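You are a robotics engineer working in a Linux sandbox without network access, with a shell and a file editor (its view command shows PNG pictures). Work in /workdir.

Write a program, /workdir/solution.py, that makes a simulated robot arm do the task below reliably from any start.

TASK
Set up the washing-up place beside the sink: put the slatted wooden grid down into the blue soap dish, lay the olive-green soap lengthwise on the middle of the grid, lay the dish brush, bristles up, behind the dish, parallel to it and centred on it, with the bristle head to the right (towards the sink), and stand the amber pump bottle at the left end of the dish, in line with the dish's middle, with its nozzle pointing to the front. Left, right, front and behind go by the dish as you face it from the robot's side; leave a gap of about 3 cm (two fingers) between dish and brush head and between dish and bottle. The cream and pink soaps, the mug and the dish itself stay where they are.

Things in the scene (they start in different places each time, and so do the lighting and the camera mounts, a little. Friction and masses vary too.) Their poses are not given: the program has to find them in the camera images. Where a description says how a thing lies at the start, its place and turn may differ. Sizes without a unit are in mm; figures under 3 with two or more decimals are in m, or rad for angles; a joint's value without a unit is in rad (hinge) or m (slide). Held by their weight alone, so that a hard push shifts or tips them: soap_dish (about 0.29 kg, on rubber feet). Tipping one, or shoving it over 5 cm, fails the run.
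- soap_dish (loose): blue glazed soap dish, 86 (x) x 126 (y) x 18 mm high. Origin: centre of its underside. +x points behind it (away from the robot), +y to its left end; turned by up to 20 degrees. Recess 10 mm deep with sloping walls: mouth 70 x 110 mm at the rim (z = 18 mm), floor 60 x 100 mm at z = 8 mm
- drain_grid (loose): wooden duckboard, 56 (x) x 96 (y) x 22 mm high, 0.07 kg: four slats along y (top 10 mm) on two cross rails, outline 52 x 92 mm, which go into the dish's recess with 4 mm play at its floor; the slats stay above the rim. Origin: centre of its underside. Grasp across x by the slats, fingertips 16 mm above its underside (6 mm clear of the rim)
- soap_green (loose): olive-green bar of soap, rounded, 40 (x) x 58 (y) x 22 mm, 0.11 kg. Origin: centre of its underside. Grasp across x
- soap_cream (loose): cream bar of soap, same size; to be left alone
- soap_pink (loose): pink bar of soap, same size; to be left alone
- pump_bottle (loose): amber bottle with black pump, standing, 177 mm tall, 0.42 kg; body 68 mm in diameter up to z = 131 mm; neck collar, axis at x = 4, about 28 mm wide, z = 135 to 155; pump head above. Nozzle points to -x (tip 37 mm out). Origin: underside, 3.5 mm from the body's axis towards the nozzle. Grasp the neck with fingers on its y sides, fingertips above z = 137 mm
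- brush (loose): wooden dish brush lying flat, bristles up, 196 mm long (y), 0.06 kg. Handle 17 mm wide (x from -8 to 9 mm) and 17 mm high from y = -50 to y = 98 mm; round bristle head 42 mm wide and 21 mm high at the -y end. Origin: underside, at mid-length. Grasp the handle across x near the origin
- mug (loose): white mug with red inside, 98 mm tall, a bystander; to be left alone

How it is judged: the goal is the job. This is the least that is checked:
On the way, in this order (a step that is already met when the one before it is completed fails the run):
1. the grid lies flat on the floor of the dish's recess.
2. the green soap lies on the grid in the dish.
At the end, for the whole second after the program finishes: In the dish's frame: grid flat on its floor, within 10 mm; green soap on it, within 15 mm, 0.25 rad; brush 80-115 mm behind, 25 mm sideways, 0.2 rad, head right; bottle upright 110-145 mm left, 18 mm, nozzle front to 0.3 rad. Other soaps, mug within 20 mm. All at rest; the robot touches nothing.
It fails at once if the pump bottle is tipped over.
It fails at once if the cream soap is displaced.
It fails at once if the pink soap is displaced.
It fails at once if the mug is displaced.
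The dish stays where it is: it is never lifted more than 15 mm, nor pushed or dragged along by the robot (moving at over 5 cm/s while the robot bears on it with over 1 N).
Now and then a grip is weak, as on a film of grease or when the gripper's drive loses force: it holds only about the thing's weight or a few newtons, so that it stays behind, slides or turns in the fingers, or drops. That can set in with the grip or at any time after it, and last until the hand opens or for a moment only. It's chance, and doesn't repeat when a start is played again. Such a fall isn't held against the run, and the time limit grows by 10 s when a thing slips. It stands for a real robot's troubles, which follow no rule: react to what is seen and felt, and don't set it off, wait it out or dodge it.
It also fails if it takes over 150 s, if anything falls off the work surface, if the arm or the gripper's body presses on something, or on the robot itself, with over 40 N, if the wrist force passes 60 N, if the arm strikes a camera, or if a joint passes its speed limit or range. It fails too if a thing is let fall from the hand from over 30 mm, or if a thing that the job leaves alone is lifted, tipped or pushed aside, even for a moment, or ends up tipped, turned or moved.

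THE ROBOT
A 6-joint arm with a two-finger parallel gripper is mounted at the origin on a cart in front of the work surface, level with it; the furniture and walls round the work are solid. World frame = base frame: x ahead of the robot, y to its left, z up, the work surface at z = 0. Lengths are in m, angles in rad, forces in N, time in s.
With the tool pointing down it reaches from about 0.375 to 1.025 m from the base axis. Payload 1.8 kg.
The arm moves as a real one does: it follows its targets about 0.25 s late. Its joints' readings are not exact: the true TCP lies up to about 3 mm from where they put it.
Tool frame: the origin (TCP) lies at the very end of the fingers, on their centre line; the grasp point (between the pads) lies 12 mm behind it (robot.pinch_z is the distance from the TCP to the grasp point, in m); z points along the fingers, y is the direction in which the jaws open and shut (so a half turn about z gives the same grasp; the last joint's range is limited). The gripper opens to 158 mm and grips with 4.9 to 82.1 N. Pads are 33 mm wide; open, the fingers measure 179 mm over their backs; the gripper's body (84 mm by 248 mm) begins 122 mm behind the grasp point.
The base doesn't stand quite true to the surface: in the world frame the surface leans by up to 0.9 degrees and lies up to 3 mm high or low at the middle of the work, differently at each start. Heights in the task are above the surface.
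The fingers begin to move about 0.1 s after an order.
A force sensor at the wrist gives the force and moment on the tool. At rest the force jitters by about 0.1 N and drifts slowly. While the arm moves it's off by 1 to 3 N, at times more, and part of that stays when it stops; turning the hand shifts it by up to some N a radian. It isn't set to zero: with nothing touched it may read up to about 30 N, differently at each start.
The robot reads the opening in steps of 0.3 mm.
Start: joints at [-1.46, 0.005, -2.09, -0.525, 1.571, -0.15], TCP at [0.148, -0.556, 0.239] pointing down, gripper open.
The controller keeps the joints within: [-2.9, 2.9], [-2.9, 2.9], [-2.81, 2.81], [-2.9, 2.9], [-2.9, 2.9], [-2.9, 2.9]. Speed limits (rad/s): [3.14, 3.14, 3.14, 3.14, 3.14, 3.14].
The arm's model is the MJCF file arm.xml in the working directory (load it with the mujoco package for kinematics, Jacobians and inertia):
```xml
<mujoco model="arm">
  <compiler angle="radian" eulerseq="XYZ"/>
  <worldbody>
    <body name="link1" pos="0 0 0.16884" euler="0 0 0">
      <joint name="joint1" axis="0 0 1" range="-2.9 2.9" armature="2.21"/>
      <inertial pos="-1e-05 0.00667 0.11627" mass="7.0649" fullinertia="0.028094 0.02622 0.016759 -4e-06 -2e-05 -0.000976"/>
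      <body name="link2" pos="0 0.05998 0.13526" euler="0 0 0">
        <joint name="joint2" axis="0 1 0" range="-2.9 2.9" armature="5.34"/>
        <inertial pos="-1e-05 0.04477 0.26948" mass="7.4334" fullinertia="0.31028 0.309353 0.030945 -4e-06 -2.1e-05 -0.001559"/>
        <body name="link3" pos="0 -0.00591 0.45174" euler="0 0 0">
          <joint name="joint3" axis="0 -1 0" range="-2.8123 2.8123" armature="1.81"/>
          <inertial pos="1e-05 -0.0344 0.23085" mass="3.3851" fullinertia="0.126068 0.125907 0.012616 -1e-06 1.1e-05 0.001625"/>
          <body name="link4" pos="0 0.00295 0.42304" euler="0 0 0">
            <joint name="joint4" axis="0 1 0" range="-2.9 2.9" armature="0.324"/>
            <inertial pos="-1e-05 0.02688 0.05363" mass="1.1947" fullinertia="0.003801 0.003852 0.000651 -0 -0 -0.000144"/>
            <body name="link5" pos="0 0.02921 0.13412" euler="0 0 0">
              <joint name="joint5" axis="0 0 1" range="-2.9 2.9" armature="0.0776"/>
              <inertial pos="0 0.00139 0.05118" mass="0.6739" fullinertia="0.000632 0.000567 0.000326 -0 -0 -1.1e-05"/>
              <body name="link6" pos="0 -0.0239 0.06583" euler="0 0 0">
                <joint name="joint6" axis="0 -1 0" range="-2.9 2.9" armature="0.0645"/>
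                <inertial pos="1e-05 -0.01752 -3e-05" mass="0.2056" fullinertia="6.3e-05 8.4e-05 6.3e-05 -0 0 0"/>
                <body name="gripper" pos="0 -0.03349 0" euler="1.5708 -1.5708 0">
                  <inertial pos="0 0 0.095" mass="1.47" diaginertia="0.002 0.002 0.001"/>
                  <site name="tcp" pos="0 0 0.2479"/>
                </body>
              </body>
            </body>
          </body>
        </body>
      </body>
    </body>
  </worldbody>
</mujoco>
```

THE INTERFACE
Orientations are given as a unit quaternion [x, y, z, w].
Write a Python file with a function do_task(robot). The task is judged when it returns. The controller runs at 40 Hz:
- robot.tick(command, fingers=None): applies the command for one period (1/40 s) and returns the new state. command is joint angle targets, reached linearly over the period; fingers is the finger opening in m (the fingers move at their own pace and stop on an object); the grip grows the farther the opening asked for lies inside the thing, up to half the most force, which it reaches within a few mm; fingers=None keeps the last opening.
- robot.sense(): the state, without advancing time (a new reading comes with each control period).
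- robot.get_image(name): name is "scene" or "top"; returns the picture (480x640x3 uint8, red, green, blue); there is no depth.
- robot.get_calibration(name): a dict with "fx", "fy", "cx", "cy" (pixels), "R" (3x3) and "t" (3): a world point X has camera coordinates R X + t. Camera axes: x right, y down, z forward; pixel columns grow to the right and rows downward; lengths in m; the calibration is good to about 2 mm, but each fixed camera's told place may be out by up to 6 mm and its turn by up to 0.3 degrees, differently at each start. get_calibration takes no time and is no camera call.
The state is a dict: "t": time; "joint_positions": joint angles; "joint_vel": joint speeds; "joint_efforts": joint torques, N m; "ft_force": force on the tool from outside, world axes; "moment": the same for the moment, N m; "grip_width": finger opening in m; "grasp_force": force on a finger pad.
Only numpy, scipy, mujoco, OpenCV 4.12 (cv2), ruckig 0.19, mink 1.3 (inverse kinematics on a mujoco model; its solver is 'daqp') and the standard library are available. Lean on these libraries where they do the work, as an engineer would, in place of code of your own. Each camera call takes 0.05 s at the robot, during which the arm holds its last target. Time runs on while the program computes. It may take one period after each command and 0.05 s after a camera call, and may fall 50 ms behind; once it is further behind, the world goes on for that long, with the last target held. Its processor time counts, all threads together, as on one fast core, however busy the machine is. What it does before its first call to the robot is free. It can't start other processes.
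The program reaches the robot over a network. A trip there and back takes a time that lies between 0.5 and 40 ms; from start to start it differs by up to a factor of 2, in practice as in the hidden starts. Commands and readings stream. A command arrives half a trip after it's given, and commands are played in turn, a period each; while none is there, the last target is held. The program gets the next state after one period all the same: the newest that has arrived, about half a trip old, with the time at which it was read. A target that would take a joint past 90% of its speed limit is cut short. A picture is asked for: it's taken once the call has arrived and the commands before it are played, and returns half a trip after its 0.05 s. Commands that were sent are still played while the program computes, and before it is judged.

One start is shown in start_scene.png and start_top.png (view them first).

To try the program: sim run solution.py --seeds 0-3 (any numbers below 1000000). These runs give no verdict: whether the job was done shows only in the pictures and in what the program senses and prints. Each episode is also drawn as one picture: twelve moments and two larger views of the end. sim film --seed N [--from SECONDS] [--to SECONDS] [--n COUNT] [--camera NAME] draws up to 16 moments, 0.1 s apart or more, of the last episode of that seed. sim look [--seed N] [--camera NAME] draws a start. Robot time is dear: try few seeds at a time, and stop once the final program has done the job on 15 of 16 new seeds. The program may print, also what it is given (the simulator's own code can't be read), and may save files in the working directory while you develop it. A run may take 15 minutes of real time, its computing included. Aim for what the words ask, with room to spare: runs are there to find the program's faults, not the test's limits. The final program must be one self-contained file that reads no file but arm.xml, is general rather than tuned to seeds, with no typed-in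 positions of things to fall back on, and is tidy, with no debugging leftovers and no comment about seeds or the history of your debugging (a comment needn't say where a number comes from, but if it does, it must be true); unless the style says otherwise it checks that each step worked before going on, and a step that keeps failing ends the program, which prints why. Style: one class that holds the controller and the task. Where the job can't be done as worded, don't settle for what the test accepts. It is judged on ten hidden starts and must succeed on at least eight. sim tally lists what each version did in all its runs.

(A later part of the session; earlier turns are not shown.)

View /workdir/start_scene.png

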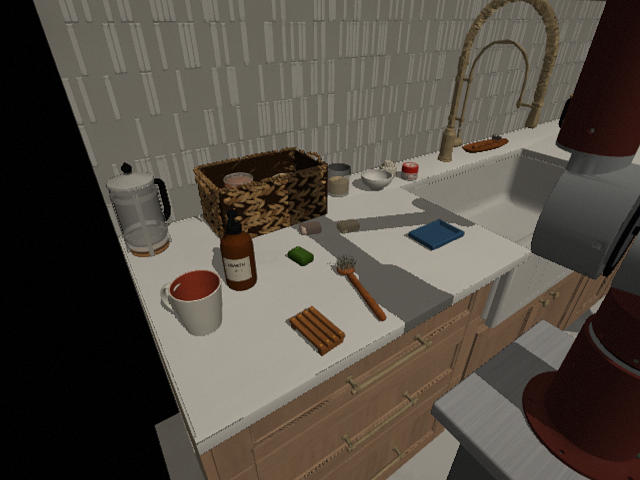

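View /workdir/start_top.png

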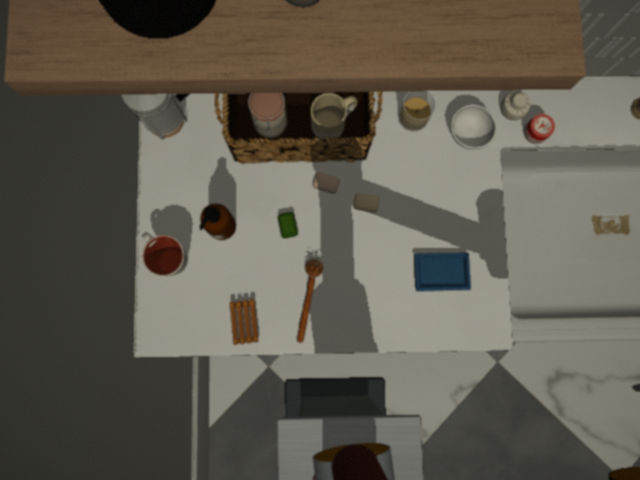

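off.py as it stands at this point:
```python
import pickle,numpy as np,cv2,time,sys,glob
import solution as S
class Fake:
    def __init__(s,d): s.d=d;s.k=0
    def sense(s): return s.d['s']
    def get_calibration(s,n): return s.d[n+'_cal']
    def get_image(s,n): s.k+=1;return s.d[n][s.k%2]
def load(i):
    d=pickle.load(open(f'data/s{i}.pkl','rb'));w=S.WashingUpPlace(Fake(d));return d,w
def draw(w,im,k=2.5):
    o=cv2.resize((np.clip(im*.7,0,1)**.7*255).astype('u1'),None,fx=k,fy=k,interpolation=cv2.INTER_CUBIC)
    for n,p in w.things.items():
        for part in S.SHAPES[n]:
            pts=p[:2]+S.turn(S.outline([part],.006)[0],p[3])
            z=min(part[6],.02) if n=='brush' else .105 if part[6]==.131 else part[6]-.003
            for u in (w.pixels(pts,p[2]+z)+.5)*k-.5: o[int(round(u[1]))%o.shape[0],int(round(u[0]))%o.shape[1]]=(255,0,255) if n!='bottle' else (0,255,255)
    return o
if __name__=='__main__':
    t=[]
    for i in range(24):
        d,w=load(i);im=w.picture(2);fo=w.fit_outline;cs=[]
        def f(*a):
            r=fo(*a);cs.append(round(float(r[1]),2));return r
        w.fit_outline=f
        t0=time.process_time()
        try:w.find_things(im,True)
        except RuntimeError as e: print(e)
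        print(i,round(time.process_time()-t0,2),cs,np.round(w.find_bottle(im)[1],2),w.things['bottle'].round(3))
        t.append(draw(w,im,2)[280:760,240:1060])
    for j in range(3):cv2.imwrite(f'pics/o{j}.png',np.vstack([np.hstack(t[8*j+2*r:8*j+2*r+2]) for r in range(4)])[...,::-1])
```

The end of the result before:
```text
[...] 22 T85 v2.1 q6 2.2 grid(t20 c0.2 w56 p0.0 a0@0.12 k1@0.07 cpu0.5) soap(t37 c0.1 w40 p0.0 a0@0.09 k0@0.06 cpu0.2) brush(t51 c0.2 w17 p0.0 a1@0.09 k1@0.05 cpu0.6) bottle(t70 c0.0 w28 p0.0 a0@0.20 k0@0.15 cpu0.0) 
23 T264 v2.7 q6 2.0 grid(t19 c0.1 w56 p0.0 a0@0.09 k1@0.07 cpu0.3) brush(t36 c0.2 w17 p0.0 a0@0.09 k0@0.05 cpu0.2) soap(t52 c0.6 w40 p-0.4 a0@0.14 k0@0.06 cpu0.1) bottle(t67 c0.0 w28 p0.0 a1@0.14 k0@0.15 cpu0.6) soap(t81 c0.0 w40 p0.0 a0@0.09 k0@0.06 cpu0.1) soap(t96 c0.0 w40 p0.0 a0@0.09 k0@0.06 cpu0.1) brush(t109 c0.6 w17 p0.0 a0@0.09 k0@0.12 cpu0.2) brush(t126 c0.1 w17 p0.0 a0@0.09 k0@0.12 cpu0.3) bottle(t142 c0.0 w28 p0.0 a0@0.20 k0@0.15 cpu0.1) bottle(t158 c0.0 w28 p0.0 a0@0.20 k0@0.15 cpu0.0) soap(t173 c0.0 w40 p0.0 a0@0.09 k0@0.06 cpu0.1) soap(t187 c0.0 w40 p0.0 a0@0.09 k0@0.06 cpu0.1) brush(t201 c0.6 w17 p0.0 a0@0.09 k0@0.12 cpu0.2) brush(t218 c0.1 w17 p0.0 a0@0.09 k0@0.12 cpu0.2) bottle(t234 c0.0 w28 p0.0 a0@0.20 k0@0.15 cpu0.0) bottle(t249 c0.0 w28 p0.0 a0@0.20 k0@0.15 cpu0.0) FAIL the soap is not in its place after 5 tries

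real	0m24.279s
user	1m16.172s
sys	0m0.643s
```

```bash
cd /workdir; cat > wall.py <<'E'
from off import *
R=[];B=[]
for i in range(24):
    d,w=load(i);w.told_camera=d['scene_cal'];w.set_camera(np.zeros(6));im=cv2.GaussianBlur(np.mean(d['scene'],0).mean(2),(0,0),.7)
    ys=np.arange(.44,.56,.001);o=[]
    for z in(.25,.35,.45):
        pr=np.mean([w.sample(im,np.c_[0*ys+.93,ys],z+dz) for dz in np.linspace(-.03,.03,9)],0);o.append(ys[np.abs(np.diff(pr)).argmax()])
    w.told_camera=d['top_cal'];w.set_camera(np.zeros(6));im=w.picture(2)
    pr=np.mean([w.sample(im.mean(2),np.c_[0*ys+x,ys],0.) for x in(.31,.33,.35)],0);o.append(ys[np.abs(np.diff(pr)).argmax()])
    xs=np.arange(.70,.77,.001);r,g,b=S.chroma(im);pr=np.mean([w.sample(r-b,np.c_[xs,0*xs+y],0.) for y in np.linspace(0,.2,20)],0);o.append(xs[np.diff(pr).argmax()])
    R.append(o)
R=np.array(R);print(R.T.round(3),np.median(R,0))
d,w=load(20);cv2.imwrite('pics/a.png',cv2.resize(d['scene'][0][:,:400],None,fx=2.5,fy=2.5,interpolation=cv2.INTER_CUBIC)[...,::-1])
E
python wall.py
```

View /workdir/pics/a.png

```text
[[0.479 0.472 0.481 0.481 0.48  0.483 0.483 0.475 0.484 0.48  0.479 0.482
  0.522 0.478 0.538 0.471 0.482 0.482 0.508 0.481 0.478 0.529 0.481 0.48 ]
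 [0.479 0.471 0.479 0.481 0.479 0.484 0.483 0.474 0.484 0.481 0.478 0.483
  0.52  0.478 0.535 0.469 0.481 0.482 0.505 0.481 0.465 0.526 0.481 0.481]
 [0.479 0.461 0.44  0.443 0.478 0.484 0.483 0.473 0.484 0.481 0.477 0.483
  0.444 0.477 0.531 0.468 0.479 0.444 0.502 0.48  0.479 0.522 0.482 0.444]
 [0.488 0.484 0.484 0.474 0.481 0.482 0.48  0.481 0.483 0.479 0.484 0.477
  0.483 0.483 0.485 0.484 0.484 0.476 0.484 0.486 0.474 0.488 0.479 0.478]
 [0.732 0.741 0.744 0.738 0.736 0.732 0.738 0.741 0.745 0.737 0.737 0.729
  0.739 0.742 0.736 0.736 0.732 0.736 0.74  0.741 0.737 0.742 0.736 0.74 ]] [0.481  0.481  0.479  0.483  0.7375]
```

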